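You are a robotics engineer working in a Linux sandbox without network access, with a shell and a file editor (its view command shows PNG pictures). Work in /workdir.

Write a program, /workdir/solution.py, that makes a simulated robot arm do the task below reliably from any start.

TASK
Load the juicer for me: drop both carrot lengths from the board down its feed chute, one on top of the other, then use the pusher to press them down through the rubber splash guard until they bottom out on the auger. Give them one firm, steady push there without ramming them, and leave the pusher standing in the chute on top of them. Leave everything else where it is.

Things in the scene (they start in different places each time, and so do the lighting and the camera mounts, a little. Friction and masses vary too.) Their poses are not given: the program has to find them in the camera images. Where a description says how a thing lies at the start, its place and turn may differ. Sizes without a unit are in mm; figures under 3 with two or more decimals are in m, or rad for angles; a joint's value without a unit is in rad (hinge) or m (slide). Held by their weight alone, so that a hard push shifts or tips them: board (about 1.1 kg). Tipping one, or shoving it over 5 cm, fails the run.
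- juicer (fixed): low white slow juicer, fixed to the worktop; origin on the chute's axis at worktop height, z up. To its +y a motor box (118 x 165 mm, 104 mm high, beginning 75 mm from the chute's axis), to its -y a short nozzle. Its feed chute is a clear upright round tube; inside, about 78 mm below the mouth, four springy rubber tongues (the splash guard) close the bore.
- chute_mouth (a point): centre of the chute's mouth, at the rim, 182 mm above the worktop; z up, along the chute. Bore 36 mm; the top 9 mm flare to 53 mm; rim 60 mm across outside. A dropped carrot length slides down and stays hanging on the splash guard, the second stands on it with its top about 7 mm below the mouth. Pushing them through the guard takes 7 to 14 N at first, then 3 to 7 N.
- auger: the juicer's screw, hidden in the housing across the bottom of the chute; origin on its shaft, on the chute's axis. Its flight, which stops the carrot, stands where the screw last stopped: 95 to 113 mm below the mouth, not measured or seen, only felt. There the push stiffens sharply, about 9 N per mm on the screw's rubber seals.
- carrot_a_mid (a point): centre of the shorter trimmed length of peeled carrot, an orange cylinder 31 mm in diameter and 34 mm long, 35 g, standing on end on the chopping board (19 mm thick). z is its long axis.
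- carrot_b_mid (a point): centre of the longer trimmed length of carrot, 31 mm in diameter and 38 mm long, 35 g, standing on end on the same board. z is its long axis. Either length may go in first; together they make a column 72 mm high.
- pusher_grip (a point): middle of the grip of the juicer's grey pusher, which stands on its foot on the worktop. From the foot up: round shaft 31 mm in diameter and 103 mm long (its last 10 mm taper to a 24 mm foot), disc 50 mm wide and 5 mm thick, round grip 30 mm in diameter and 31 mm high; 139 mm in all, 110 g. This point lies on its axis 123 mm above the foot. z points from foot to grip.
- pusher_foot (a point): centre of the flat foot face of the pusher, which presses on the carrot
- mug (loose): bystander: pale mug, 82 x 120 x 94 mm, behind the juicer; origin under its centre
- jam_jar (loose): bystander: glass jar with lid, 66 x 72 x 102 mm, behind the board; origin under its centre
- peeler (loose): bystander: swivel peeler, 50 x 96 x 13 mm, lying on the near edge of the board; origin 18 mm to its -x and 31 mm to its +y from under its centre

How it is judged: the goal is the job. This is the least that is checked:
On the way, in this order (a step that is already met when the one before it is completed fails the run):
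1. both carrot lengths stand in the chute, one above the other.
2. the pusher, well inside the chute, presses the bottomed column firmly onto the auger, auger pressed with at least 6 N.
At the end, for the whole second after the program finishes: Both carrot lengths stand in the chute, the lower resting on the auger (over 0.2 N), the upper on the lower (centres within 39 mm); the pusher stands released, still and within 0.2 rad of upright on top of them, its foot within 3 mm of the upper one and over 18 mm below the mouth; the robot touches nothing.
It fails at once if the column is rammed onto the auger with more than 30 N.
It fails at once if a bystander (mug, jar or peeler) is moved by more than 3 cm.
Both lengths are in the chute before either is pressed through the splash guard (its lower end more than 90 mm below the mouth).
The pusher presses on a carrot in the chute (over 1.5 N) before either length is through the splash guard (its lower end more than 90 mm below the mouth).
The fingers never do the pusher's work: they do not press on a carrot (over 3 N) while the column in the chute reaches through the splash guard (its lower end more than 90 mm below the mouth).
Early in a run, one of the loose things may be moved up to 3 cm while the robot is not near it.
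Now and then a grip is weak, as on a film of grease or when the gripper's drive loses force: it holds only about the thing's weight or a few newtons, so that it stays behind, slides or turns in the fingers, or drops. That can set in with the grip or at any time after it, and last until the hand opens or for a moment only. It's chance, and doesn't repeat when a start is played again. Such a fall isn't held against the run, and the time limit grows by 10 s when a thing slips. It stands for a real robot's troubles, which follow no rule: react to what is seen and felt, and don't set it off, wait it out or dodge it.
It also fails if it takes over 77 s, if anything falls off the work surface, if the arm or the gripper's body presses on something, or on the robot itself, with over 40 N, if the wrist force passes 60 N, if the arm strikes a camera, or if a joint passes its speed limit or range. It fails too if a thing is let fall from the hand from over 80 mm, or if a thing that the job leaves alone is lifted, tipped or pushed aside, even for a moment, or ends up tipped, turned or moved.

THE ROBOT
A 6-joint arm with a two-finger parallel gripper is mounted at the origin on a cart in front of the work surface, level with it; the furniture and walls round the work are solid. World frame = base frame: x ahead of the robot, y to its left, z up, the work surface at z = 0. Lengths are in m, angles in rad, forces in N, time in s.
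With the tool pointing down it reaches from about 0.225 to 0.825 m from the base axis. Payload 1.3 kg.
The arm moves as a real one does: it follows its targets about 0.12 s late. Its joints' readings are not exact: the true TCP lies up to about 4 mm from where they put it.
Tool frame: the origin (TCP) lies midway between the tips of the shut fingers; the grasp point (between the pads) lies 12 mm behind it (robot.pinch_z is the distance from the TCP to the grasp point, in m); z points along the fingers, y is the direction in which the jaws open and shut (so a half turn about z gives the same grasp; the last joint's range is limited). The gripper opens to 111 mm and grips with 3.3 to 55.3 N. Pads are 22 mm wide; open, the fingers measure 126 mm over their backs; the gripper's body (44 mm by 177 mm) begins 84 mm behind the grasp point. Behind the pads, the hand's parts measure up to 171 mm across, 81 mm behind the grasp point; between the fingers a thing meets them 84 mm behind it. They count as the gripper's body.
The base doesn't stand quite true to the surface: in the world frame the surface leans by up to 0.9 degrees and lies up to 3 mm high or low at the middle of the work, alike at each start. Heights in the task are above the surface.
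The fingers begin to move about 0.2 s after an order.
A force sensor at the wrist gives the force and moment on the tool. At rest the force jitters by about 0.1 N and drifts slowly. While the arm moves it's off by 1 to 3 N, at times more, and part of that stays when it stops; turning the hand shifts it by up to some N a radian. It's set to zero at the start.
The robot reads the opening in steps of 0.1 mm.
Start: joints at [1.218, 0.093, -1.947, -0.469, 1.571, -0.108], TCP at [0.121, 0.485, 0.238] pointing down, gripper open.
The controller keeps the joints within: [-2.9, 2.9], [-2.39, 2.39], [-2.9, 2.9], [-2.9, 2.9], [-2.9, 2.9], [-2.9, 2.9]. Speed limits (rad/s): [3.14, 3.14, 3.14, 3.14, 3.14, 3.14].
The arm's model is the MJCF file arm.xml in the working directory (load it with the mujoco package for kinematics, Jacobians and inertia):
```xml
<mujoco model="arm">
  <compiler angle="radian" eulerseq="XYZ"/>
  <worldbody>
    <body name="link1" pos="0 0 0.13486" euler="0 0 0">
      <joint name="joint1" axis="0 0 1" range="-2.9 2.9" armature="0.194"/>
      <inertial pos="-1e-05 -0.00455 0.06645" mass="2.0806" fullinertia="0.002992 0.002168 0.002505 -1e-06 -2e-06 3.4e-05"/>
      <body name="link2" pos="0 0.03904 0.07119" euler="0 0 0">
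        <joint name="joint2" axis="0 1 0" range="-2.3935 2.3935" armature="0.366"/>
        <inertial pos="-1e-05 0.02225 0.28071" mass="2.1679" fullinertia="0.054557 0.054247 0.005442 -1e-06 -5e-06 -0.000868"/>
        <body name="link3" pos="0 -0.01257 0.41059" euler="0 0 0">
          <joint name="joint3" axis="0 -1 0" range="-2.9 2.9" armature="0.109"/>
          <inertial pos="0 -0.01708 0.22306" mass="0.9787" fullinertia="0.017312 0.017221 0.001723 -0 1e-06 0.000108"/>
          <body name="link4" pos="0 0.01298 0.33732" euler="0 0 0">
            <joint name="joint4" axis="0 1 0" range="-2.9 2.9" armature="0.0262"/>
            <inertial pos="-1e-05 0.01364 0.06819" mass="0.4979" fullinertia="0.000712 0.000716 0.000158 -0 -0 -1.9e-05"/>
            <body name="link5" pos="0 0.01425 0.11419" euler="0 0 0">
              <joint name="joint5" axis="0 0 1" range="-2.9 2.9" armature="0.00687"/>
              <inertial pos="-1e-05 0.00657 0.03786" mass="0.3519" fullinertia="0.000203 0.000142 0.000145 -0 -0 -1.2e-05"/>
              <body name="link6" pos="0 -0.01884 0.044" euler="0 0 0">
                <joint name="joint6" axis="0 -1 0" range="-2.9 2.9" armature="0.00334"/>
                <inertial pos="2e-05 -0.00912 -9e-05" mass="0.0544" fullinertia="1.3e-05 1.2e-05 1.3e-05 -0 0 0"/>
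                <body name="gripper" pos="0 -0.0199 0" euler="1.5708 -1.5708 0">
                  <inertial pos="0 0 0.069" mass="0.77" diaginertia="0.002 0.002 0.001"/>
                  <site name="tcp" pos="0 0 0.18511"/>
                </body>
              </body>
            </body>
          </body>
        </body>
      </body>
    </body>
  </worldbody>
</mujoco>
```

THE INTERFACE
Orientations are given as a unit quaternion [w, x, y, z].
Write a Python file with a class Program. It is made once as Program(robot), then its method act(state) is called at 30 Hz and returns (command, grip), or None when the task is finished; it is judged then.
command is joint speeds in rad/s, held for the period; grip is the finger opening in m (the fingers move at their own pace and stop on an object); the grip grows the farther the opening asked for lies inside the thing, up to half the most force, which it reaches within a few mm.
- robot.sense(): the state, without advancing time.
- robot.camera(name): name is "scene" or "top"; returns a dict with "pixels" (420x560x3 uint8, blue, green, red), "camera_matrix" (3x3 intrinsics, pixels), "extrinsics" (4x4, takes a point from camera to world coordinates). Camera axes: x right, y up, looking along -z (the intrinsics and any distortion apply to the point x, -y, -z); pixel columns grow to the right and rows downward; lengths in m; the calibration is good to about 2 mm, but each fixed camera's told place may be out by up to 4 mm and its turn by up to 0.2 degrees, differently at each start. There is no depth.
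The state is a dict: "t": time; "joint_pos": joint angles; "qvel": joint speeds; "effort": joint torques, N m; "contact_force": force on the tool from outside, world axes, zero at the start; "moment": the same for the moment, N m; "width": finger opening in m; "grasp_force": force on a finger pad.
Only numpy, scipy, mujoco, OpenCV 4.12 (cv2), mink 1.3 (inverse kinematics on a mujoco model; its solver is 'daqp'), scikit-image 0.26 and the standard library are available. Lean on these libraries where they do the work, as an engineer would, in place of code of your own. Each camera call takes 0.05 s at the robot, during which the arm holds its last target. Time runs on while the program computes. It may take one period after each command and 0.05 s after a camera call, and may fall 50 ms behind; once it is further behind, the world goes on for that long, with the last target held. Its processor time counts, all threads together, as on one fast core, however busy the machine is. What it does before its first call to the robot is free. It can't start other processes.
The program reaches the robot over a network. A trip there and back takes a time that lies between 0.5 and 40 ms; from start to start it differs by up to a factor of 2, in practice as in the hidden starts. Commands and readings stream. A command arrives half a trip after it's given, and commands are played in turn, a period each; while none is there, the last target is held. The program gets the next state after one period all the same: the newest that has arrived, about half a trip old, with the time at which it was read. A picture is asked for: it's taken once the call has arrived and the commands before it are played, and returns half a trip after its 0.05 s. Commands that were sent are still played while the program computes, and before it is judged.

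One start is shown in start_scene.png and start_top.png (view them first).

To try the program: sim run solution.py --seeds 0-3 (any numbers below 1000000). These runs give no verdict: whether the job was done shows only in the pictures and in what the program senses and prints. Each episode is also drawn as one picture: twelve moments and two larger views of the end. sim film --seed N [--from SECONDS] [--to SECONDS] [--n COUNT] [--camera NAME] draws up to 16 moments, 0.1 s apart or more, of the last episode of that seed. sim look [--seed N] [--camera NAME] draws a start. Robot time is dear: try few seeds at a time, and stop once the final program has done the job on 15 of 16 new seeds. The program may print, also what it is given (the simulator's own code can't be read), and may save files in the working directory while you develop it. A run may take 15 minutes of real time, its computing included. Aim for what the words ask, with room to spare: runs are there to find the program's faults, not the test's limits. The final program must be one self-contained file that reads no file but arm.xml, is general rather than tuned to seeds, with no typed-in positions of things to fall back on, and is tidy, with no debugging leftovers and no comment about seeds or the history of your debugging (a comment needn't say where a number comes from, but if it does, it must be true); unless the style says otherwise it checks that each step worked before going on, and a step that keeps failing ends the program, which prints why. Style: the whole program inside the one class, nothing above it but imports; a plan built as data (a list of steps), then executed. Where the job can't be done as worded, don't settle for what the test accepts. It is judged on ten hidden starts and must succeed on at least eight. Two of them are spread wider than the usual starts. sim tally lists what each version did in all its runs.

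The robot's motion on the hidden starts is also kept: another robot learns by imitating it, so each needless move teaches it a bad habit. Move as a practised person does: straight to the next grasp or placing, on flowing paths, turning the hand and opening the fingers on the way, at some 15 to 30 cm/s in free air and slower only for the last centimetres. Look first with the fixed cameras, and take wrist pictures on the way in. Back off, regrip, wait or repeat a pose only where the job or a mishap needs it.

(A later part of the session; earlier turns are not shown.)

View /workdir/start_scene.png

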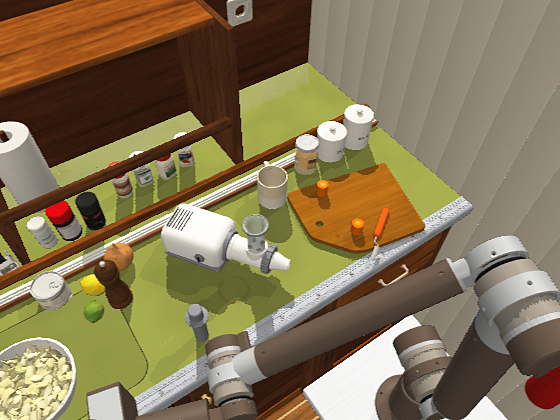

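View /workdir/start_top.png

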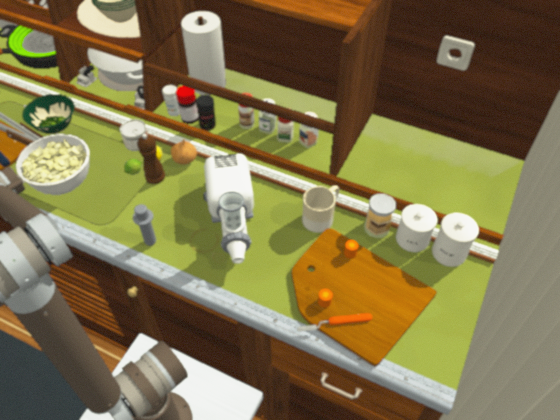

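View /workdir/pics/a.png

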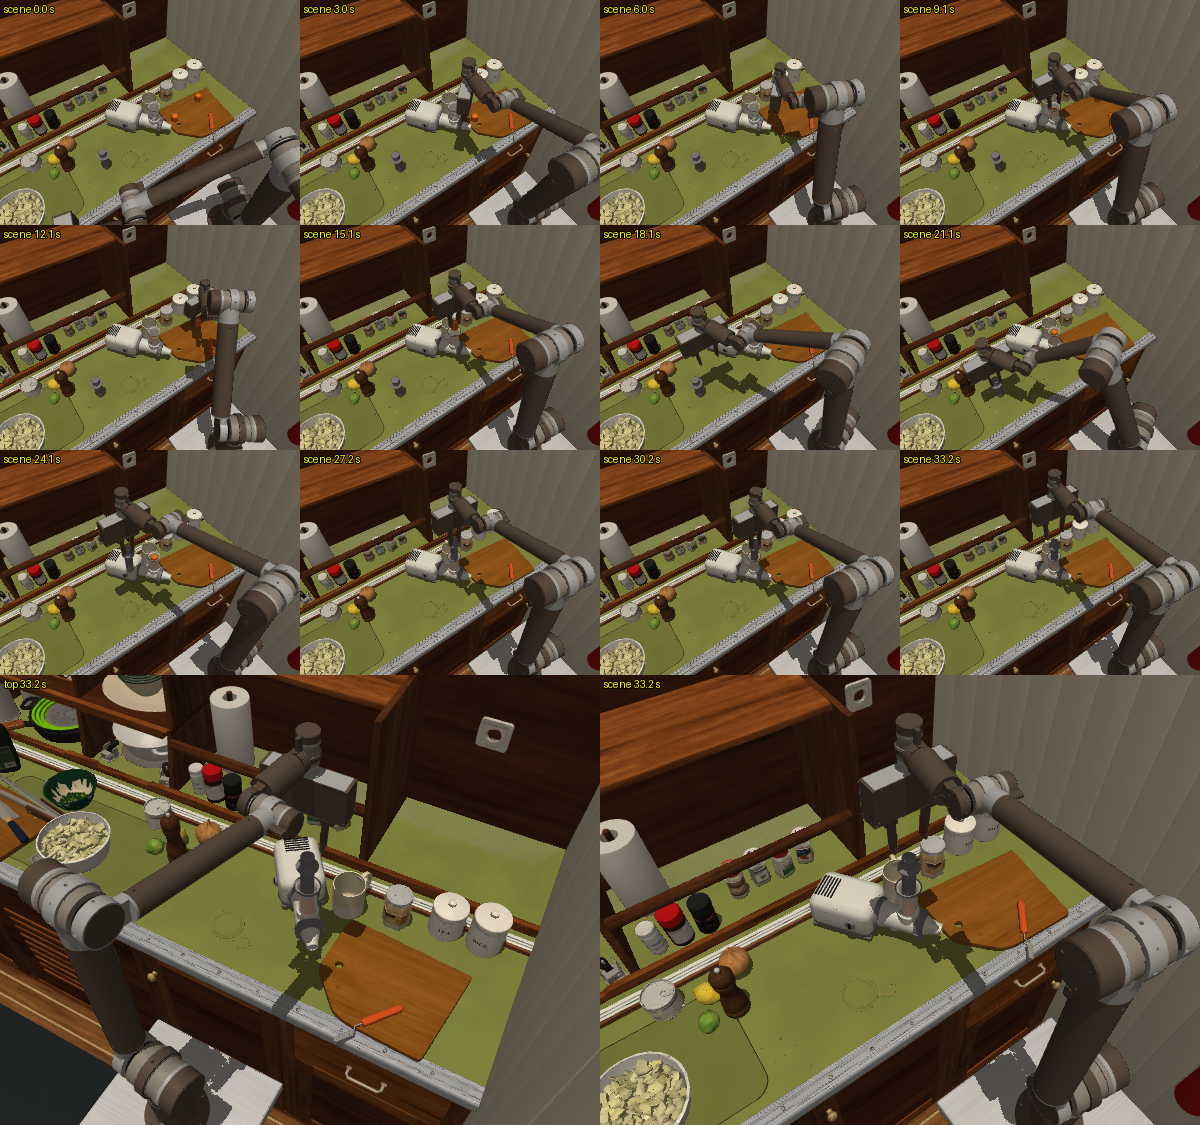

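```bash
cd /workdir && cat -n solution.py | sed -n 1,420p
```

```bash
cd /workdir && cat -n solution.py | sed -n 421,900p
```

```text
     1	import cv2
     2	import mink
     3	import mujoco
     4	import numpy as np
     5	from scipy import ndimage, optimize, signal
     6	from scipy.spatial.transform import Rotation
     7	
     8	
     9	class Program:
    10	    """Drops two carrot lengths down a juicer's chute and presses them home with its pusher.
    11	
    12	    A pose is [x, y, z, yaw, tilt]: a turn about the vertical, then a tilt about the turned
    13	    y axis. The hand's pose is its TCP's (the jaws move along that y axis); a thing's pose is
    14	    its middle's. Steps are generators that yield one command per control period.
    15	    """
    16	
    17	    class Mishap(Exception):
    18	        """A step did not have the effect it should have had."""
    19	
    20	    PERIOD = 1 / 30
    21	    TRIES = 5
    22	
    23	    # Robot
    24	    START_JOINTS = np.array([1.218, 0.093, -1.947, -0.469, 1.571, -0.108])
    25	    EASY_YAW = -np.pi       # jaws along the worktop, so that both cameras see between them
    26	    SPEED, CLIMB, CREEP = 0.25, 0.20, 0.04
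    27	    OPEN, AJAR, SHUT = 0.066, 0.042, 0.0
    28	    FULL_GRIP = 27.0
    29	    HEADROOM = 0.022
    30	    # Points on the open fingers and on the gripper's body, from the TCP with z up.
    31	    HAND = np.array([[x, y, z] for x in (-0.011, 0.011) for y in (-0.041, 0.041) for z in (0.0, 0.04)]
    32	                    + [[x, y, z] for x in (-0.025, 0.025) for y in np.linspace(-0.092, 0.092, 9)
    33	                       for z in (0.093, 0.125, 0.16)])
    34	
    35	    # Scene
    36	    AREA = np.array([[0.27, -0.56], [0.75, 0.70]])      # the part of the worktop that is searched
    37	    CELL = 0.002
    38	    MOUTH, BOARD, MOTOR_BOX = 0.182, 0.019, 0.104       # heights
    39	    TOUCH = 2.5
    40	    PUSH_FORCE = 20.0       # less the guard's drag, this leaves 13 to 17 N on the auger
    41	
    42	    # sections: cylinders (from, to, radius) along the axis, from the foot
    43	    # width: the fingers' opening when they hold it; swing: how far it may turn in them
    44	    # standing_grasp: the fingertips' distance from the foot
    45	    # lying_grasps: choices of that distance and the hand's slant; bite: how far the tips go past the axis
    46	    # lying: its middle's height and its tilt when it is on its side
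    47	    # sure_match, good_match: the outline match that counts in one view, and as the mean of both
    48	    THINGS = {
    49	        "carrot": dict(length=0.036, sections=[(0.0, 0.036, 0.0155)],
    50	                       width=0.0308, swing=0.7, standing_grasp=0.020,
    51	                       lying_grasps=[(0.025, 0.8), (0.025, 0.65), (0.025, 0.5), (0.025, 0.3)], bite=0.004,
    52	                       lying=(0.0155, np.pi / 2), sure_match=0.66, good_match=0.5),
    53	        "pusher": dict(length=0.139, sections=[(0.003, 0.1, 0.0155), (0.103, 0.108, 0.025), (0.112, 0.139, 0.015)],
    54	                       width=0.03, swing=0.3, standing_grasp=0.114,
    55	                       lying_grasps=[(0.122, 0.8), (0.122, 0.65), (0.122, 0.5), (0.122, 0.3), (0.072, 0.25)], bite=0.009,
    56	                       lying=(0.0215, 1.47), sure_match=0.42, good_match=0.38),
    57	    }
    58	
    59	    def __init__(self, robot):
    60	        cv2.setNumThreads(1)
    61	        self.robot = robot
    62	        model = mujoco.MjModel.from_xml_path("arm.xml")
    63	        self.commanded, self.measured = mink.Configuration(model), mink.Configuration(model)
    64	        self.tcp_task = mink.FrameTask("tcp", "site", position_cost=1.0, orientation_cost=0.3, lm_damping=1e-4)
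    65	        self.limits = [mink.ConfigurationLimit(model),
    66	                       mink.VelocityLimit(model, {f"joint{i}": 2.0 for i in range(1, 7)})]
    67	        self.outlines = {name: self._outline(thing["sections"]) for name, thing in self.THINGS.items()}
    68	
    69	        self.state = self.hand = None       # newest reading, and the hand's pose by it
    70	        self.forces = []                    # the last few wrist forces
    71	        self.origin = None                  # the commanded pose is this plus the legs under way
    72	        self.legs, self.clock, self.grip = [], 0.0, self.OPEN
    73	
    74	        self.camera_shift = {"scene": np.zeros(3), "top": np.zeros(3)}
    75	        self.first_views = self.views = None
    76	        self.mouth = self.heights = self.surely_high = None
    77	        self.waiting = {}                   # per kind of thing, the poses of those still to be fetched
    78	        self.loaded = 0                     # how many lengths are in the chute
    79	        self.struck = []                    # grasps on the way to which the hand met something
    80	        self.held = None                    # (foot in the hand's frame, tilt against the hand)
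    81	
    82	        self.commands = self._execute(self._plan())
    83	
    84	    def act(self, state):
    85	        self.state = state
    86	        self.forces = self.forces[-5:] + [np.array(state["contact_force"])]
    87	        self.measured.update(state["joint_pos"])
    88	        self.hand = self._hand_pose(self.measured)
    89	        return next(self.commands, None)
    90	
    91	    # ------------------------------------------------------------------ plan
    92	
    93	    def _plan(self):
    94	        """The steps, each with the number of lengths that are in the chute when it begins."""
    95	        return [
    96	            dict(name="look round", loaded=None, do=self._survey, args=()),
    97	            dict(name="take the first carrot", loaded=0, do=self._take, args=("carrot",)),
    98	            dict(name="feed the first carrot", loaded=0, do=self._feed, args=()),
    99	            dict(name="take the second carrot", loaded=1, do=self._take, args=("carrot",)),
   100	            dict(name="feed the second carrot", loaded=1, do=self._feed, args=()),
   101	            dict(name="take the pusher", loaded=2, do=self._take, args=("pusher",)),
   102	            dict(name="press", loaded=2, do=self._press, args=()),
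   103	            dict(name="leave the pusher", loaded=2, do=self._leave, args=()),
   104	        ]
   105	
   106	    def _execute(self, plan):
   107	        """Runs the plan. After a mishap a step is repeated or, if its thing is lost, that is fetched again."""
   108	        near_start = np.abs(self.state["joint_pos"] - self.START_JOINTS) < 0.03
   109	        self.commanded.update(np.where(near_start, self.START_JOINTS, self.state["joint_pos"]))
   110	        self.origin = self._hand_pose(self.commanded)
   111	        failures = [0] * len(plan)
   112	        index = 0
   113	        while index < len(plan):
   114	            step = plan[index]
   115	            try:
   116	                yield from step["do"](*step["args"])
   117	                index += 1
   118	            except self.Mishap as mishap:
   119	                failures[index] += 1
   120	                print(f"{self.state['t']:.1f} s, {step['name']}: {mishap}")
   121	                yield from self._brake()
   122	                if failures[index] == self.TRIES:
   123	                    print(f"Giving up: '{step['name']}' failed {self.TRIES} times ({mishap}).")
   124	                    return
   125	                if step["loaded"] is not None and not self._holding():
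   126	                    yield from self._stand_back()
   127	                    self._count_loaded()
   128	                    index = [s["loaded"] for s in plan].index(self.loaded)
   129	        print("Done: the carrots are on the auger and the pusher stands on them.")
   130	
   131	    # ------------------------------------------------------------------ steps
   132	
   133	    def _survey(self):
   134	        """Finds the chute, the carrots and the pusher, and maps what stands in the way."""
   135	        self.first_views = None
   136	        self._look()
   137	        mouths = self._find_mouth()
   138	        self.mouth = np.append(mouths.mean(axis=0), self.MOUTH)
   139	        for view, seen in zip(self.views, mouths):
   140	            shift = np.append(self.mouth[:2] - seen, 0.0)
   141	            self.camera_shift[view["name"]] += shift
   142	            view["place"] = view["place"] + shift
   143	        self.first_views = self.views
   144	        self._map_heights()
   145	        (first, _), *rest = self._candidates("carrot", self.BOARD, lying=False, count=4)
   146	        others = [pose for pose, score in rest if score > 0.42 and self._distance(pose, first) > 0.025]
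   147	        if not others:
   148	            raise self.Mishap("two carrots are not seen on the board")
   149	        self.waiting = dict(carrot=sorted([first, others[0]], key=lambda pose: self._distance(pose, self.mouth)),
   150	                            pusher=[self._candidates("pusher", 0.0, lying=False, count=2)[0][0]])
   151	        yield self._tick()
   152	
   153	    def _take(self, name):
   154	        """Reaches for the next thing of its kind, standing or lying, and closes the fingers on it."""
   155	        pose = yield from self._find(name)
   156	        grasp = self._choose_grasp(name, pose)
   157	        # The first pictures are old by the time the hand is there, so it looks again on the way in.
   158	        glance = self.views is self.first_views
   159	        above = grasp.copy()
   160	        above[2] += max(0.06 if glance else 0.045, self._overlap(self._hand_points(grasp)).max() + 0.015)
   161	        arrival = self._travel(above)
   162	        yield from self._wait(0.2)
   163	        self.grip = self.OPEN
   164	        yield from self._wait(arrival - (0.2 if glance or grasp[4] != 0 else 0.55))
   165	        if glance:
   166	            self._look()
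   167	            pose = self._locate(name)
   168	            if pose is None or pose[4] > 0.5 or self._distance(pose, above) > 0.05:
   169	                raise self.Mishap(f"the {name} is no longer there")
   170	            grasp[:2] = pose[:2]
   171	            self._leg({0: grasp[0], 1: grasp[1]}, ramp=0.25)
   172	            yield from self._wait(0.25 if self._distance(grasp, above) > 0.008 else 0.0)
   173	        yield from self._descend(grasp)
   174	        yield from self._close(name)
   175	        if self._axis(pose) @ self._axis(grasp) < 0:
   176	            pose = pose + [0, 0, 0, np.pi, 0]       # a lying carrot, taken by its other end
   177	        self._note_hold(name, pose)
   178	        self.held[0][1] = 0.0       # the jaws have centred it
   179	
   180	    def _feed(self):
   181	        """Lowers the held carrot into the bore and lets it drop."""
   182	        yield from self._bring_over_chute("carrot")
   183	        tare = self._tare()
   184	        tilt = self._goal()[4]
   185	        finger_clearance = 0.006 + 0.011 * abs(np.sin(tilt))
   186	        depth = max(self._pose_holding(self.mouth - [0, 0, 0.015])[2], self.MOUTH + finger_clearance)
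   187	        yield from self._feel_down(depth, tare)
   188	        self.held, self.grip = None, self.AJAR
   189	        yield from self._wait(0.45)
   190	        if abs(tilt) > 0.3:
   191	            yield from self._stand_back()
   192	        else:
   193	            self._look()
   194	        if not self._count_loaded():
   195	            raise self.Mishap("the carrot is not seen in the chute")
   196	
   197	    def _press(self):
   198	        """Pushes the column through the guard, holds it on the auger and takes the load off."""
   199	        yield from self._bring_over_chute("pusher")
   200	        tare = self._tare()
   201	        yield from self._feel_down(self._pose_holding(self.mouth + [0, 0, 0.001])[2], tare, until_touch=True)
   202	        stroke = yield from self._push(tare, self.PUSH_FORCE, hold=0.8)
   203	        yield from self._unload(tare)
   204	        if stroke < 0.009:
   205	            raise self.Mishap(f"the pusher stuck after {1000 * stroke:.0f} mm")
   206	
   207	    def _leave(self):
   208	        """Lets go, lifts the hand clear and checks how the pusher stands."""
   209	        yield from self._stand_back()
   210	        pose, score = self._fit_pusher_in_chute()
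   211	        if score < 0.2 or self.MOUTH - self._foot("pusher", pose)[2] < 0.014:
   212	            raise self.Mishap("the pusher is not seen standing deep in the chute")
   213	
   214	    def _stand_back(self):
   215	        """Opens the hand, lifts it clear, points it straight down and looks."""
   216	        opening = self.grip != self.OPEN
   217	        self.held, self.grip = None, self.OPEN
   218	        yield from self._wait(0.3 if opening else 0.0)
   219	        pose = self._goal()
   220	        tilted = abs(pose[4]) > 0.1
   221	        risen = self._leg({2: np.clip(pose[2] + (0.1 if tilted else 0.06), 0.12, 0.36)}, speed=0.15, ramp=0.4)
   222	        if tilted:
   223	            risen = self._leg({3: self.EASY_YAW, 4: 0.0}, delay=0.7 * risen, ramp=0.6)
   224	        yield from self._wait(risen + 0.1)
   225	        self._look()
   226	
   227	    # ------------------------------------------------------------------ grasping
   228	
   229	    def _find(self, name):
   230	        """Where the thing is. One that has fallen is watched until it is still, from the side if the arm hides it."""
   231	        pose = self._locate(name)
   232	        if pose is None:
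   233	            aside = -0.3 if self._goal()[1] > 0.1 else 0.4
   234	            yield from self._wait(self._travel(np.array([0.3, aside, 0.24, self.EASY_YAW, 0.0])) + 0.1)
   235	            self._look()
   236	            if self._count_loaded():
   237	                raise self.Mishap("the carrot fell into the chute")
   238	            pose = self._locate(name)
   239	        for _ in range(12):
   240	            if pose is None or pose[4] < 0.5:
   241	                break
   242	            yield from self._wait(0.2)
   243	            self._look()
   244	            before, pose = pose, self._locate(name)
   245	            if pose is not None and self._distance(pose, before) < 0.0015:
   246	                break
   247	        if pose is None:
   248	            raise self.Mishap(f"the {name} is nowhere to be seen")
   249	        return pose
   250	
   251	    def _choose_grasp(self, name, pose):
   252	        """A standing thing is taken from above, a lying one aslant so that it can be turned upright."""
   253	        thing = self.THINGS[name]
   254	        if pose[4] < 0.5:
   255	            tips = self._foot(name, pose) + thing["standing_grasp"] * self._axis(pose)
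   256	            return self._roomiest([[*tips, self.EASY_YAW + turn, 0.0] for turn in np.linspace(-1.5, 1.5, 13)])
   257	        ends = [pose, pose + [0, 0, 0, np.pi, 0]] if name == "carrot" else [pose]
   258	        grasps = []
   259	        for end in ends:
   260	            half_turns = round((end[3] - self.EASY_YAW) / np.pi)
   261	            for along, slant in thing["lying_grasps"]:
   262	                tips = self._foot(name, end) + along * self._axis(end) - [0, 0, thing["bite"]]
   263	                grasps.append([*tips, end[3] - half_turns * np.pi, slant * (-1) ** half_turns])
   264	        return self._roomiest(grasps, best_tilt=0.8)
   265	
   266	    def _overlap(self, points):
   267	        """How far each point lies below the height map."""
   268	        return np.maximum(self._read_map(self.heights, points) - points[:, 2], 0.0)
   269	
   270	    def _roomiest(self, poses, best_tilt=0.0):
   271	        """Of several hand poses, the one that has most room and is easiest for the arm."""
   272	        def cost(pose):
   273	            up = self._axis(pose)
   274	            wrist = pose[:3] + 0.205 * up
   275	            bearing = np.arctan2(wrist[1], wrist[0])
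   276	            across = np.array([-np.sin(bearing), np.cos(bearing), 0.0])
   277	            link = np.cross(across, up)
   278	            joint4 = wrist - 0.158 * link / np.linalg.norm(link)
   279	            points = np.vstack([self._hand_points(pose), wrist - [0, 0, 0.06], joint4 - [0, 0, 0.06]])
   280	            cramped = self._overlap(points) @ (1 + 10 * self._read_map(self.surely_high, points))
   281	            folded = max(0.25 - np.linalg.norm(joint4 - [0, 0, 0.206]), 0.0)
   282	            singular = max(abs(up @ across) - 0.75, 0.0)
   283	            wound_up = max(abs(pose[3] - self.EASY_YAW - bearing) - 2.4, 0.0)
   284	            hiding = max(-up[0], 0.0)       # leaning towards the cameras
   285	            awkward = abs(pose[3] - self.EASY_YAW) + 4 * abs(abs(pose[4]) - best_tilt) + 3 * hiding
   286	            struck = sum(np.abs(pose - grasp).max() < 0.03 for grasp in self.struck)
   287	            return cramped + 2 * folded + singular + wound_up + 0.2 * struck + 0.01 * awkward
   288	
   289	        return min(np.array(poses), key=cost)
   290	
   291	    def _descend(self, grasp):
   292	        """The last centimetres down to a grasp; recoils if the hand meets something."""
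   293	        tare = self._tare()
   294	        for _ in self._periods(self._leg({2: grasp[2]}, speed=0.11 if grasp[4] == 0 else 0.05, ramp=0.35) - 0.12):
   295	            if np.linalg.norm(self.state["contact_force"] - tare) > 10.0:
   296	                self.struck.append(grasp)
   297	                yield from self._brake(periods=0)
   298	                yield from self._wait(self._leg({2: self.hand[2] + 0.005}, ramp=0.15))
   299	                raise self.Mishap("the hand met something on the way down")
   300	            yield self._tick()
   301	
   302	    def _close(self, name):
   303	        self.grip = self.SHUT
   304	        for _ in self._periods(1.0):
   305	            if self.state["grasp_force"] > 0.95 * self.FULL_GRIP:
   306	                break
   307	            yield self._tick()
   308	        if abs(self.state["width"] - self.THINGS[name]["width"]) > 0.0016:
   309	            self.held = None
   310	            raise self.Mishap(f"the fingers closed to {1000 * self.state['width']:.0f} mm on the {name}")
   311	
   312	    def _regrip(self, name, pose):
   313	        """Sets the thing back down where it was just lifted and grips it afresh."""
   314	        yield from self._brake(periods=2)
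   315	        tare = self._tare()
   316	        for _ in self._periods(self._leg(dict(enumerate(pose)), speed=0.07, ramp=0.3) + 0.1):
   317	            if self.state["contact_force"][2] - tare[2] > 2 * self.TOUCH:
   318	                yield from self._brake(periods=0)
   319	                break
   320	            yield self._tick()
   321	        self.grip = self.AJAR
   322	        yield from self._wait(0.3)
   323	        if self._goal()[2] > pose[2] + 0.002:
   324	            yield from self._wait(self._leg(dict(enumerate(pose)), speed=0.07, ramp=0.25) - 0.2)
   325	        yield from self._close(name)
   326	
   327	    def _note_hold(self, name, pose):
   328	        """Remembers how the thing at `pose` sits in the hand."""
   329	        into_hand = self._turn(self.hand).T
   330	        axis = into_hand @ self._axis(pose)
   331	        self.held = (into_hand @ (self._foot(name, pose) - self.hand[:3]), np.arctan2(axis[0], axis[2]))
   332	
   333	    def _holding(self):
   334	        return self.held is not None and self.state["width"] > 0.022
   335	
   336	    def _check_grip(self):
   337	        if not self._holding():
   338	            raise self.Mishap("it slipped out of the fingers")
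   339	
   340	    def _held_foot(self):
   341	        return self.hand[:3] + self._turn(self.hand) @ self.held[0]
   342	
   343	    def _pose_holding(self, foot, yaw=None):
   344	        """The hand pose that holds the thing upright with its foot at `foot`."""
   345	        offset, lean = self.held
   346	        pose = np.array([*foot, self._goal()[3] if yaw is None else yaw, -lean])
   347	        pose[:3] -= self._turn(pose) @ offset
   348	        return pose
   349	
   350	    def _bring_over_chute(self, name):
   351	        """Carries the held thing to just above the mouth and lines it up by sight."""
   352	        foot = self.mouth + [0, 0, self.HEADROOM]
   353	        hover = self._roomiest([self._pose_holding(foot, self.EASY_YAW + turn) for turn in np.linspace(-2.4, 2.4, 17)])
   354	        start = self._goal()
   355	        just_taken = self._distance(start, hover) > 0.05
   356	        for _ in self._periods(self._travel(hover) + 0.12):
   357	            self._check_grip()
   358	            low = just_taken and self.hand[2] < start[2] + 0.035 and self._distance(self.hand, start) < 0.01
   359	            if low and self.state["grasp_force"] < 0.7 * self.FULL_GRIP:
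   360	                yield from self._regrip(name, start)
   361	                raise self.Mishap("the grip went weak; gripped again")
   362	            yield self._tick()
   363	        self._look()
   364	        self._sight_held(name)
   365	        aim = self._pose_holding(foot)
   366	        lined_up = self._leg({0: aim[0], 1: aim[1], 4: aim[4]}, ramp=0.25)
   367	        if self._distance(aim, hover) > 0.01:
   368	            yield from self._wait(lined_up + 0.1)
   369	
   370	    # ------------------------------------------------------------------ contact
   371	
   372	    def _tare(self):
   373	        return np.mean(self.forces, axis=0)
   374	
   375	    def _comply(self, force, sink):
   376	        """One period of sinking at `sink` m/s while giving way to sideways force."""
   377	        self._check_grip()
   378	        sideways = np.sign(force[:2]) * np.maximum(np.abs(force[:2]) - 1.0, 0.0)
   379	        self.origin[:2] += np.clip(0.005 * sideways, -0.02, 0.02) * self.PERIOD
   380	        self.origin[2] -= sink * self.PERIOD
   381	        return self._tick()
   382	
   383	    def _feel_down(self, z, tare, until_touch=False):
   384	        """Lowers the hand gently to height z, letting the flare guide what it holds."""
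   385	        for period in self._periods(4.0):
   386	            force = self.state["contact_force"] - tare
   387	            if self.hand[2] < z + 0.002 or (until_touch and force[2] > self.TOUCH):
   388	                return
   389	            speed = min(self.CREEP, 0.008 * (period + 1), 0.008 + 6.0 * max(self._pose()[2] - z, 0.0))
   390	            yield self._comply(force, speed * np.clip(1.5 - force[2] / 3.0, -0.2, 1.0))
   391	        raise self.Mishap("it does not go into the chute")
   392	
   393	    def _push(self, tare, wanted, hold):
   394	        """Sinks until the push has been `wanted` newtons for `hold` seconds; returns the stroke since the touch."""
   395	        touched_at, steady = None, 0.0
   396	        for _ in self._periods(10.0):
   397	            force = self.state["contact_force"] - tare
   398	            if touched_at is None and force[2] > self.TOUCH:
   399	                touched_at = self.hand[2]
   400	            steady = steady + self.PERIOD if force[2] > wanted - 2.0 else 0.0
   401	            if steady > hold:
   402	                return touched_at - self.hand[2]
   403	            if self._held_foot()[2] < self.MOUTH - 0.075:
   404	                break
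   405	            yield self._comply(force, np.clip(0.002 * (wanted - force[2]), -0.025, 0.018))
   406	        raise self.Mishap("the pusher meets no firm stop")
   407	
   408	    def _unload(self, tare):
   409	        """Eases off until the pusher just bears its own weight and is not bent sideways."""
   410	        for _ in self._periods(2.5):
   411	            force = self.state["contact_force"] - tare
   412	            if force[2] < self.TOUCH and np.hypot(*force[:2]) < 1.8:
   413	                return
   414	            yield self._comply(force, np.clip(0.002 * (2.0 - force[2]), -0.025, 0.0))
   415	
   416	    # ------------------------------------------------------------------ motion
   417	
   418	    def _leg(self, targets, delay=0.0, speed=SPEED, ramp=0.55):
   419	        """Adds a smooth straight move {pose index: value} to those under way; returns when it ends."""
   420	        goal = self._goal()
```

```text
   421	        change = np.zeros(5)
   422	        for index, value in targets.items():
   423	            change[index] = value - goal[index]
   424	        cruise = max(np.linalg.norm(change[:3]) / speed, abs(change[3]) / 1.1, abs(change[4]) / 0.7, 0.6 * ramp)
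   425	        self.legs.append((self.clock + delay, cruise, ramp, change))
   426	        return delay + cruise + ramp
   427	
   428	    def _travel(self, pose):
   429	        """Up, across and down to `pose` as one arc that clears the height map; returns when it ends."""
   430	        start = self._goal()
   431	        length = self._distance(pose, start)
   432	        shares = np.linspace(0.0, 1.0, 40)
   433	        needed = np.zeros(len(shares))
   434	        if length > 0.015:
   435	            for index, between in enumerate(start + np.outer(shares, pose - start)):
   436	                points = self._hand_points(between)
   437	                heights = self._read_map(self.heights, points)
   438	                needed[index] = np.max(np.where(heights > 0, heights + between[2] - points[:, 2], 0.0)) + self.HEADROOM
   439	        top = max(needed.max(), start[2], pose[2])
   440	
   441	        def head_start(z, covered):
   442	            """How much earlier than the crossing the climb from z must begin."""
   443	            return np.max(np.where(needed > z + 0.002, 0.2 + (needed - z) / self.CLIMB - covered / self.SPEED, 0.0))
   444	
   445	        risen = delay = 0.0
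   446	        if top - start[2] > 0.002:
   447	            risen = self._leg({2: top}, speed=self.CLIMB, ramp=0.5 if top - start[2] > 0.05 else 0.3)
   448	            delay = min(max(head_start(start[2], shares * length), min(0.35 * risen, 0.45)), risen)
   449	        arrived = self._leg({0: pose[0], 1: pose[1]}, delay)
   450	        arrived = max(arrived, risen, self._leg({3: pose[3], 4: pose[4]}, max(delay, 0.6 * risen), ramp=0.6))
   451	        if top - pose[2] < 0.002:
   452	            return arrived
   453	        descent = max((top - pose[2]) / self.CLIMB, 0.27) + 0.45
   454	        lag = np.clip(head_start(pose[2], (1 - shares) * length), 0.15, descent)
   455	        return self._leg({2: pose[2]}, max(arrived + lag - descent, risen), speed=self.CLIMB, ramp=0.45)
   456	
   457	    def _brake(self, periods=5):
   458	        """Drops the moves under way and comes to a smooth stop."""
   459	        velocity = self._pose() - self._pose(-self.PERIOD)
   460	        self.origin, self.legs = self._pose(), []
   461	        if np.abs(velocity).max() > 1e-4:
   462	            for share in np.linspace(1.0, 0.0, periods + 2)[1:-1]:
   463	                self.origin += share * velocity
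   464	                yield self._tick()
   465	
   466	    def _pose(self, ahead=0.0):
   467	        """The commanded pose: each leg's speed rises and falls along a smoothstep."""
   468	        def covered(t, ramp):
   469	            u = min(max(t / ramp, 0.0), 1.0)
   470	            return ramp * (u ** 3 - u ** 4 / 2) + max(t - ramp, 0.0)
   471	
   472	        now = self.clock + ahead
   473	        return self.origin + sum(change * (covered(now - begin, ramp) - covered(now - begin - cruise, ramp)) / cruise
   474	                                 for begin, cruise, ramp, change in self.legs)
   475	
   476	    def _goal(self):
   477	        return self.origin + sum(leg[3] for leg in self.legs)
   478	
   479	    def _periods(self, seconds):
   480	        return range(round(seconds / self.PERIOD))
   481	
   482	    def _wait(self, seconds):
   483	        for _ in self._periods(seconds):
   484	            yield self._tick()
   485	
   486	    def _tick(self):
   487	        """The command that takes the arm one period further."""
   488	        self.clock += self.PERIOD
   489	        pose = self._pose()
   490	        rotation = mink.SO3.from_matrix(self._turn(pose) * [-1, 1, -1])
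   491	        self.tcp_task.set_target(mink.SE3.from_rotation_and_translation(rotation, pose[:3]))
   492	        speeds = mink.solve_ik(self.commanded, [self.tcp_task], self.PERIOD, "daqp", 1e-6, limits=self.limits)
   493	        self.commanded.integrate_inplace(speeds, self.PERIOD)
   494	        return speeds, self.grip
   495	
   496	    # ------------------------------------------------------------------ geometry
   497	
   498	    def _hand_pose(self, configuration):
   499	        frame = configuration.get_transform_frame_to_world("tcp", "site")
   500	        turn = frame.rotation().as_matrix()
   501	        yaw = np.arctan2(turn[0, 1], -turn[1, 1]) + self.EASY_YAW
   502	        return np.array([*frame.translation(), yaw, np.arctan2(turn[2, 0], -turn[2, 2])])
   503	
   504	    def _hand_points(self, pose):
   505	        """Points on the hand at `pose`, and round the foot of what it holds."""
   506	        rim = [] if self.held is None else self.held[0] + 0.02 * np.array([[1, 0, 0], [-1, 0, 0], [0, 1, 0], [0, -1, 0]])
   507	        return pose[:3] + np.array([*self.HAND, *rim]) @ self._turn(pose).T
   508	
   509	    @staticmethod
   510	    def _turn(pose):
   511	        return Rotation.from_euler("ZY", pose[3:]).as_matrix()
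   512	
   513	    @staticmethod
   514	    def _axis(pose):
   515	        yaw, tilt = pose[..., 3], pose[..., 4]
   516	        return np.stack([np.sin(tilt) * np.cos(yaw), np.sin(tilt) * np.sin(yaw), np.cos(tilt)], axis=-1)
   517	
   518	    def _foot(self, name, pose):
   519	        return pose[..., :3] - self._axis(pose) * self.THINGS[name]["length"] / 2
   520	
   521	    @staticmethod
   522	    def _distance(a, b):
   523	        return np.hypot(a[0] - b[0], a[1] - b[1])
   524	
   525	    # ------------------------------------------------------------------ pictures
   526	
   527	    def _look(self):
   528	        """Takes a picture with each camera."""
   529	        self.views = []
   530	        for index, name in enumerate(self.camera_shift):
   531	            shot = self.robot.camera(name)
   532	            view = dict(name=name, image=shot["pixels"].astype(np.float32) + 1, lens=shot["camera_matrix"],
   533	                        turn=shot["extrinsics"][:3, :3], place=shot["extrinsics"][:3, 3] + self.camera_shift[name])
   534	            view["board"] = self.first_views[index]["board"] if self.first_views else self._board_colour(view)
   535	            self.views.append(view)
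   536	
   537	    @staticmethod
   538	    def _project(view, points):
   539	        local = (points - view["place"]) @ view["turn"]
   540	        return local[..., :2] / local[..., 2:] * view["lens"][[0, 1], [0, 1]] * [-1, 1] + view["lens"][:2, 2]
   541	
   542	    def _sample(self, view, image, points):
   543	        pixels = self._project(view, points).astype(np.float32).reshape(-1, points.shape[-2], 2)
   544	        return cv2.remap(image, pixels, None, cv2.INTER_LINEAR).reshape(points.shape[:-1] + image.shape[2:])
   545	
   546	    def _overhead(self, view, image, z):
   547	        """The image as it would look from straight above if all of it lay at height z; rows run along x."""
   548	        cells = np.array([[0, 0], [0, 200], [200, 0], [200, 200]], np.float32)
   549	        corners = np.column_stack([self.AREA[0] + cells * self.CELL, np.full(4, z)])
   550	        warp = cv2.getPerspectiveTransform(self._project(view, corners).astype(np.float32), cells[:, ::-1].copy())
   551	        rows, columns = np.round((self.AREA[1] - self.AREA[0]) / self.CELL).astype(int)
   552	        return cv2.warpPerspective(image, warp, (int(columns), int(rows)))
   553	
   554	    def _peaks(self, score, count):
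   555	        """The places of the highest few peaks of an overhead image."""
   556	        score, places = score.copy(), []
   557	        for _ in range(count):
   558	            column, row = cv2.minMaxLoc(score)[3]
   559	            places.append(self.AREA[0] + self.CELL * np.array([row, column]))
   560	            cv2.circle(score, (column, row), round(0.028 / self.CELL), -1.0, cv2.FILLED)
   561	        return places
   562	
   563	    @staticmethod
   564	    def _ramp(value, zero, one):
   565	        return np.clip((value - zero) / (one - zero), 0.0, 1.0)
   566	
   567	    def _board_colour(self, view):
   568	        """The board's hue and red level in this light: it is by far the largest orange thing."""
   569	        blue, green, red = cv2.split(self._overhead(view, view["image"], self.BOARD)[::3, ::3].copy())
   570	        orange = (red > 100) & (blue < 0.4 * red) & (green < 0.78 * red) & (green > 0.45 * red)
   571	        if orange.sum() < 200:
   572	            raise self.Mishap("the board is not seen")
   573	        return float(np.median((green - blue)[orange] / (red - blue)[orange])), float(np.percentile(red[orange], 80))
   574	
   575	    def _mask(self, view, kind):
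   576	        """How much each pixel has the colour of a "carrot", the "pusher" or the "floor" (worktop or board)."""
   577	        if kind not in view:
   578	            blue, green, red = cv2.split(view["image"])
   579	            board_hue, board_red = view["board"]
   580	            hue = (green - blue) / np.maximum(red - blue, 1.0) / board_hue
   581	            orange = self._ramp(blue / red, 0.62, 0.48)
   582	            if kind == "carrot":
   583	                side = self._ramp(hue, 0.94, 0.82) * self._ramp(red / board_red, 0.27, 0.42)
   584	                lit_red = np.clip(245.0, board_red + 16, board_red + 28)
   585	                lit_end = self._ramp(red, board_red + 8, lit_red) * self._ramp(green / red, 0.9, 0.82)
   586	                view[kind] = orange * np.maximum(side, lit_end)
   587	            elif kind == "pusher":
   588	                bright = np.maximum(np.maximum(blue, green), red)
   589	                view[kind] = self._ramp(blue / bright, 0.6, 0.83) * self._ramp(bright, 215, 185)
   590	            else:
   591	                worktop = (green > 0.85 * red) & (blue < 0.65 * green)
   592	                wood, _ = ndimage.label((hue > 0.9) & (blue < 0.4 * red) & ~worktop)
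   593	                board = wood == np.bincount(wood[wood > 0]).argmax()
   594	                floor = (worktop | board) * (1 - self._mask(view, "carrot"))
   595	                view[kind] = cv2.morphologyEx(floor, cv2.MORPH_OPEN, np.ones((5, 5)))
   596	        return view[kind]
   597	
   598	    # ------------------------------------------------------------------ the fixed scene
   599	
   600	    def _find_mouth(self):
   601	        """The chute's mouth as each camera sees it: a thin dark ring of known size and height."""
   602	        x, y = np.mgrid[-16:17, -16:17] * self.CELL
   603	        ring = (np.abs(np.hypot(x, y) - 0.0275) < 0.0045) * np.exp(-2j * np.arctan2(y, x))
   604	        roundness = []
   605	        for view in self.views:
   606	            # Edge directions as doubled angles, so that dark-to-light and light-to-dark count alike.
   607	            image = np.log(self._overhead(view, view["image"], self.MOUTH) + 30)
   608	            gx, gy = cv2.Scharr(image, -1, 0, 1, scale=1 / 32), cv2.Scharr(image, -1, 1, 0, scale=1 / 32)
   609	            xx, yy, xy = (sum(cv2.split(product)) for product in (gx * gx, gy * gy, gx * gy))
   610	            edges = (xx - yy + 2j * xy) / (xx + yy + 4e-4)
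   611	            roundness.append(np.maximum(signal.fftconvolve(edges, ring / np.abs(ring).sum(), "same").real, 0.0))
   612	        # The cameras may disagree by a centimetre, so each may have its peak a little to the side.
   613	        widened = [cv2.dilate(score, np.ones((9, 9))) for score in roundness]
   614	        best, mouths = 0.0, None
   615	        for place in self._peaks(cv2.blur(widened[0] * widened[1], (5, 5)), 4):
   616	            row, column = np.round((place - self.AREA[0]) / self.CELL).astype(int)
   617	            window = np.s_[max(row - 7, 0):row + 8, max(column - 7, 0):column + 8]
   618	            fits, quality = [], self._motor_box_beside(place)
   619	            for view, score in zip(self.views, roundness):
   620	                cell = np.add(ndimage.maximum_position(score[window]), [window[0].start, window[1].start])
   621	                centre, darkness = self._fit_rim(view, self.AREA[0] + self.CELL * cell)
   622	                fits.append(centre)
   623	                quality *= score[window].max() * max(darkness, 0.0)
   624	            print("DBG mouth", place, round(quality, 3))
   625	            if quality > best:
   626	                best, mouths = quality, np.array(fits)
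   627	        if best < 0.02:
   628	            raise self.Mishap("the chute is not seen")
   629	        return mouths
   630	
   631	    def _motor_box_beside(self, place):
   632	        """How much of a colourless box top both cameras see at the motor box's distance from `place`."""
   633	        along, across = np.meshgrid(np.linspace(0.10, 0.21, 6), np.linspace(-0.04, 0.04, 4))
   634	        spots = np.outer(np.exp(1j * np.arange(0, 2 * np.pi, 0.1)), along + 1j * across)
   635	        points = np.stack([place[0] + spots.real, place[1] + spots.imag, np.full(spots.shape, self.MOTOR_BOX)], axis=-1)
   636	        colours = [self._sample(view, view["image"], points) for view in self.views]
   637	        white = np.all([colour.min(axis=-1) > 0.78 * colour.max(axis=-1) for colour in colours], axis=0)
   638	        return white.mean(axis=1).max() ** 2
   639	
   640	    def _fit_rim(self, view, centre):
   641	        """Centres a circle on the rim's dark line; returns the centre and how dark the line is."""
   642	        brightness = np.log(view["image"][..., 1] + view["image"][..., 2] + 20)
   643	        angles = np.linspace(0, 2 * np.pi, 48, endpoint=False)
   644	        circles = np.multiply.outer([0.025, 0.029, 0.033], np.column_stack([np.cos(angles), np.sin(angles), 0 * angles]))
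   645	
   646	        def lightness(xy):
   647	            inner, line, outer = self._sample(view, brightness, circles + [*xy, self.MOUTH - 0.001])
   648	            return np.mean(np.tanh((line - inner) / 0.2) + np.tanh((line - outer) / 0.2))
   649	
   650	        simplex = centre + [[0, 0], [0.002, 0], [0, 0.002]]
   651	        fit = optimize.minimize(lightness, centre, method="Nelder-Mead",
   652	                                options=dict(initial_simplex=simplex, xatol=1e-4, fatol=1e-2, maxfev=60))
   653	        return fit.x, -fit.fun
   654	
   655	    def _map_heights(self):
   656	        """Maps how high each spot may be built up: as far as both cameras see no floor behind it.
   657	
   658	        That overrates things with clutter behind them, so the spots that are sure to be high
   659	        (walls and the chute) are mapped as well.
   660	        """
   661	        solid, heights = True, 0.0
   662	        for z in [*np.arange(0.02, 0.19, 0.02), 0.26, 0.34, 0.42]:
   663	            for view in self.views:
   664	                solid = solid & (self._overhead(view, self._mask(view, "floor"), z) < 0.5)
   665	            heights = np.where(solid, min(z + 0.002, self.MOUTH), heights)
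   666	        heights = cv2.morphologyEx(heights, cv2.MORPH_OPEN, np.ones((3, 3)))
   667	        chute = self._cells_near(self.mouth, 0.03)
   668	        margin = cv2.getStructuringElement(cv2.MORPH_ELLIPSE, (9, 9))
   669	        self.heights = cv2.dilate(np.where(chute, self.MOUTH, heights), margin)
   670	        self.surely_high = cv2.dilate((solid | chute).astype(float), margin)
   671	
   672	    def _cells_near(self, place, radius):
   673	        x, y = (np.arange(round((high - low) / self.CELL)) * self.CELL + low for low, high in self.AREA.T)
   674	        return np.hypot(x[:, None] - place[0], y - place[1]) < radius
   675	
   676	    def _erase(self, name, pose):
   677	        """Takes a thing that is about to be picked up off the height map."""
   678	        radius = max(section[2] for section in self.THINGS[name]["sections"])
   679	        own_height = self.heights < min(self.THINGS[name]["length"] + 0.07, self.MOUTH)
   680	        self.heights[self._cells_near(pose, radius + 0.022) & own_height] = 0.0
   681	
   682	    def _read_map(self, overhead, points):
   683	        return ndimage.map_coordinates(overhead, ((points[:, :2] - self.AREA[0]) / self.CELL).T, order=0)
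   684	
   685	    def _count_loaded(self):
   686	        """Counts the lengths that show through the chute's wall and its mouth; tells if there is a new one."""
   687	        def redness(view):
   688	            _, green, red = self._sample(view, view["image"], self.mouth - np.outer(np.linspace(0.055, 0.07, 6), [0, 0, 1])).T
   689	            return np.median(1 - green / red)
   690	
   691	        top = self.mouth - np.outer(np.linspace(0.006, 0.014, 6), [0, 0, 1])
   692	        lower = [redness(view) - redness(first) for view, first in zip(self.views, self.first_views)]
   693	        upper = max(np.median(1 - blue / red) for blue, _, red in (self._sample(view, view["image"], top).T for view in self.views))
   694	        print("DBG count", np.round(lower, 3), round(upper, 3))
   695	        count = 0 if min(lower) < 0.05 else 1 if upper < 0.55 else 2
   696	        if count <= self.loaded:
   697	            return False
   698	        del self.waiting["carrot"][0]
   699	        self.loaded += 1
   700	        return True
   701	
   702	    # ------------------------------------------------------------------ the loose things
   703	
   704	    @staticmethod
   705	    def _outline(sections):
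   706	        """Rows of (place along the axis, radius, angle) round the silhouette of a stack of cylinders."""
   707	        rows = []
   708	        for begin, end, radius in sections:
   709	            for along in np.arange(begin + 0.004, end - 0.002, 0.006):
   710	                rows += [(along, radius, 0.0), (along, radius, np.pi)]
   711	            for along, sign in ((begin, -1), (end, 1)):
   712	                covered = any(other[2] > radius and abs(other[0 if sign > 0 else 1] - along) < 0.005 for other in sections)
   713	                if not covered:
   714	                    rows += [(along, radius, sign * angle) for angle in np.linspace(0.15, np.pi - 0.15, 9)]
   715	        return np.array(rows).T
   716	
   717	    def _match(self, view, name, poses):
   718	        """For each pose, the thing's colour just inside its outline less that just outside."""
   719	        along, radius, angle = self.outlines[name][:, None, :, None]
   720	        axis = self._axis(poses)[:, None]
   721	        sight = poses[:, None, :3] - view["place"]
   722	        sight /= np.linalg.norm(sight, axis=-1, keepdims=True)
   723	        side = np.cross(axis, sight)
   724	        side /= np.linalg.norm(side, axis=-1, keepdims=True) + 1e-9
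   725	        up = np.cross(sight, side)
   726	        squash = np.abs((axis * sight).sum(axis=-1, keepdims=True))
   727	        edge = self._foot(name, poses)[:, None] + along * axis + radius * (np.cos(angle) * side + squash * np.sin(angle) * up)
   728	        outward = (squash + 0.05) * np.cos(angle) * side + np.sin(angle) * up
   729	        outward /= np.linalg.norm(outward, axis=-1, keepdims=True)
   730	        gaps = np.array([-0.002, -0.006, 0.002, 0.006])[:, None, None, None]
   731	        colour = self._sample(view, self._mask(view, name), edge + gaps * outward).mean(axis=-1)
   732	        return (colour[0] + colour[1] - colour[2] - colour[3]) / 2
   733	
   734	    def _fit(self, name, guess, spans, trust=0.0):
   735	        """The best-matching pose among guess + u @ spans, |u| <= 1, and its match in each view.
   736	
   737	        `trust` is the match given up for going to the end of a span.
   738	        """
   739	        def cost(u):
   740	            # A root mean square lets the view that sees the thing better count for more.
   741	            scores = np.maximum([self._match(view, name, guess + u.T @ spans) for view in self.views], 0.0)
   742	            return trust * (u ** 2).sum(axis=0) - np.sqrt(np.mean(scores ** 2, axis=0))
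   743	
   744	        spans = np.array(spans, float)
   745	        best = optimize.differential_evolution(cost, [(-1, 1)] * len(spans), x0=np.zeros(len(spans)), popsize=12,
   746	                                               maxiter=6 + 4 * len(spans), tol=0.003, polish=False, rng=0,
   747	                                               vectorized=True, updating="deferred").x
   748	        pose = guess + best @ spans
   749	        return pose, np.array([self._match(view, name, pose[None])[0] for view in self.views])
   750	
   751	    def _candidates(self, name, support, lying, count):
   752	        """Fits the thing, standing or lying on `support`, to the blobs of its colour; best first."""
   753	        thing = self.THINGS[name]
   754	        height, tilt = thing["lying"] if lying else (thing["length"] / 2, 0.0)
   755	        z = support + height
   756	        both = np.minimum(*[self._overhead(view, self._mask(view, name), z) for view in self.views])
   757	        blobs = cv2.blur(both, (11, 11)) - cv2.blur(both, (41, 41))
   758	        reach = 0.04 if lying and name == "pusher" else 0.012
   759	        steps = np.arange(-reach, reach + 1e-6, 0.004 if reach < 0.02 else 0.008)
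   760	        yaws = np.arange(0, 2 * np.pi, 0.26) if lying else [0.0]
   761	        nearby = np.stack(np.meshgrid(steps, steps, 0.0, yaws, 0.0), axis=-1).reshape(-1, 5)
   762	        rough = []
   763	        for place in self._peaks(blobs, 8):
   764	            poses = nearby + [*place, z, 0.0, tilt]
   765	            scores = np.min([self._match(view, name, poses) for view in self.views], axis=0)
   766	            rough.append((scores.max(), poses[scores.argmax()]))
   767	        spans = np.diag([0.008, 0.008, 0.0, 0.35, 0.0])[[0, 1, 3] if lying else [0, 1]]
   768	        fits = [self._fit(name, pose, spans) for _, pose in sorted(rough, key=lambda entry: -entry[0])[:count]]
   769	        return sorted([(pose, scores.mean()) for pose, scores in fits], key=lambda fit: -fit[1])
   770	
   771	    def _locate(self, name):
   772	        """The pose of the next thing to fetch, or None if it is not seen."""
   773	        last, *others = self.waiting[name]
   774	        for pose in self._sightings(name, last):
   775	            if all(self._distance(pose, other) > 0.025 for other in others):
   776	                self._erase(name, last)
   777	                self._erase(name, pose)
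   778	                self.waiting[name][0] = pose
   779	                return pose
   780	        return None
   781	
   782	    def _sightings(self, name, last):
   783	        """Poses in which the thing is seen: first near where it last was, then anywhere."""
   784	        thing = self.THINGS[name]
   785	        for reach in (0.006, 0.04):
   786	            spans = np.diag([reach, reach, 0.0, 0.15 + 20 * reach, 0.0])[[0, 1, 3] if last[4] > 0.5 else [0, 1]]
   787	            pose, scores = self._fit(name, last, spans)
   788	            print("DBG track", name, pose.round(4), np.round((pose - last)[:2] * 1000, 1), scores.round(2))
   789	            if scores.max() > thing["sure_match"] and np.abs(pose - last)[:2].max() < 0.9 * reach:
   790	                yield pose
   791	        if name == "pusher":
   792	            pose, score = self._fit_pusher_in_chute()
   793	            if score > 0.3:
   794	                yield pose
   795	        supports = (0.0, self.BOARD, self.MOTOR_BOX) if name == "carrot" else (0.0,)
   796	        fits = [fit for support in supports for lying in (False, True) for fit in self._candidates(name, support, lying, 2)]
   797	        print("DBG all", [(p.round(3).tolist(), round(float(s), 2)) for p, s in sorted(fits, key=lambda fit: -fit[1])[:5]])
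   798	        for pose, score in sorted(fits, key=lambda fit: -fit[1]):
   799	            # Whatever matched as well in the first pictures is some other thing of that colour.
   800	            at_first = np.mean([self._match(view, name, pose[None])[0] for view in self.first_views])
   801	            if score > thing["good_match"] and (at_first < 0.7 * score or self._distance(pose, last) < 0.04):
   802	                yield pose
   803	
   804	    def _fit_pusher_in_chute(self):
   805	        half = self.THINGS["pusher"]["length"] / 2
   806	        guess = np.array([*self.mouth, 0.0, 0.0]) + [0, 0, half - 0.025, 0, 0]
   807	        spans = [[0, 0, 0.025, 0, 0], [0.012, 0, 0, 0, 0], [0, 0.012, 0, 0, 0]]
   808	        pose, scores = self._fit("pusher", guess, spans, trust=0.01)
   809	        pose[3] = np.arctan2(pose[1] - self.mouth[1], pose[0] - self.mouth[0])
   810	        pose[4] = self._distance(pose, self.mouth) / half
   811	        print("DBG in chute", pose.round(4), self.MOUTH - self._foot("pusher", pose)[2], scores.round(2))
   812	        return pose, scores.max()
   813	
   814	    def _sight_held(self, name):
   815	        """Measures where the thing sits in the fingers, as the cameras that found the mouth see it."""
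   816	        guess = np.array([*self._held_foot(), self.hand[3], self.hand[4] + self.held[1]])
   817	        guess[:3] += self._axis(guess) * self.THINGS[name]["length"] / 2
   818	        pose, scores = self._fit(name, guess, np.diag([0.012, 0.012, 0.004, 0, 0])[:3], trust=0.03)
   819	        # After a slip it may hang lower, and have swung about the jaws' axis.
   820	        forward = self._turn(np.array([0, 0, 0, guess[3], 0]))[:, 0]
   821	        swing = self.THINGS[name]["swing"]
   822	        spans = np.diag([0.015, 0.012, 0.018, 0, 0])
   823	        spans[3] = [*forward * swing * (guess[2] - self.hand[2] - self.robot.pinch_z), 0, swing]
   824	        slipped, slipped_scores = self._fit(name, guess, spans[:4], trust=0.03)
   825	        print("DBG held", name, np.round((pose - guess) * 1000, 1), scores.round(2), np.round((slipped - guess) * 1000, 1), slipped_scores.round(2))
   826	        if slipped_scores.mean() > scores.mean() + 0.08:
   827	            pose, scores = slipped, slipped_scores
   828	        if scores.max() > 0.3:
   829	            self._note_hold(name, pose)
```

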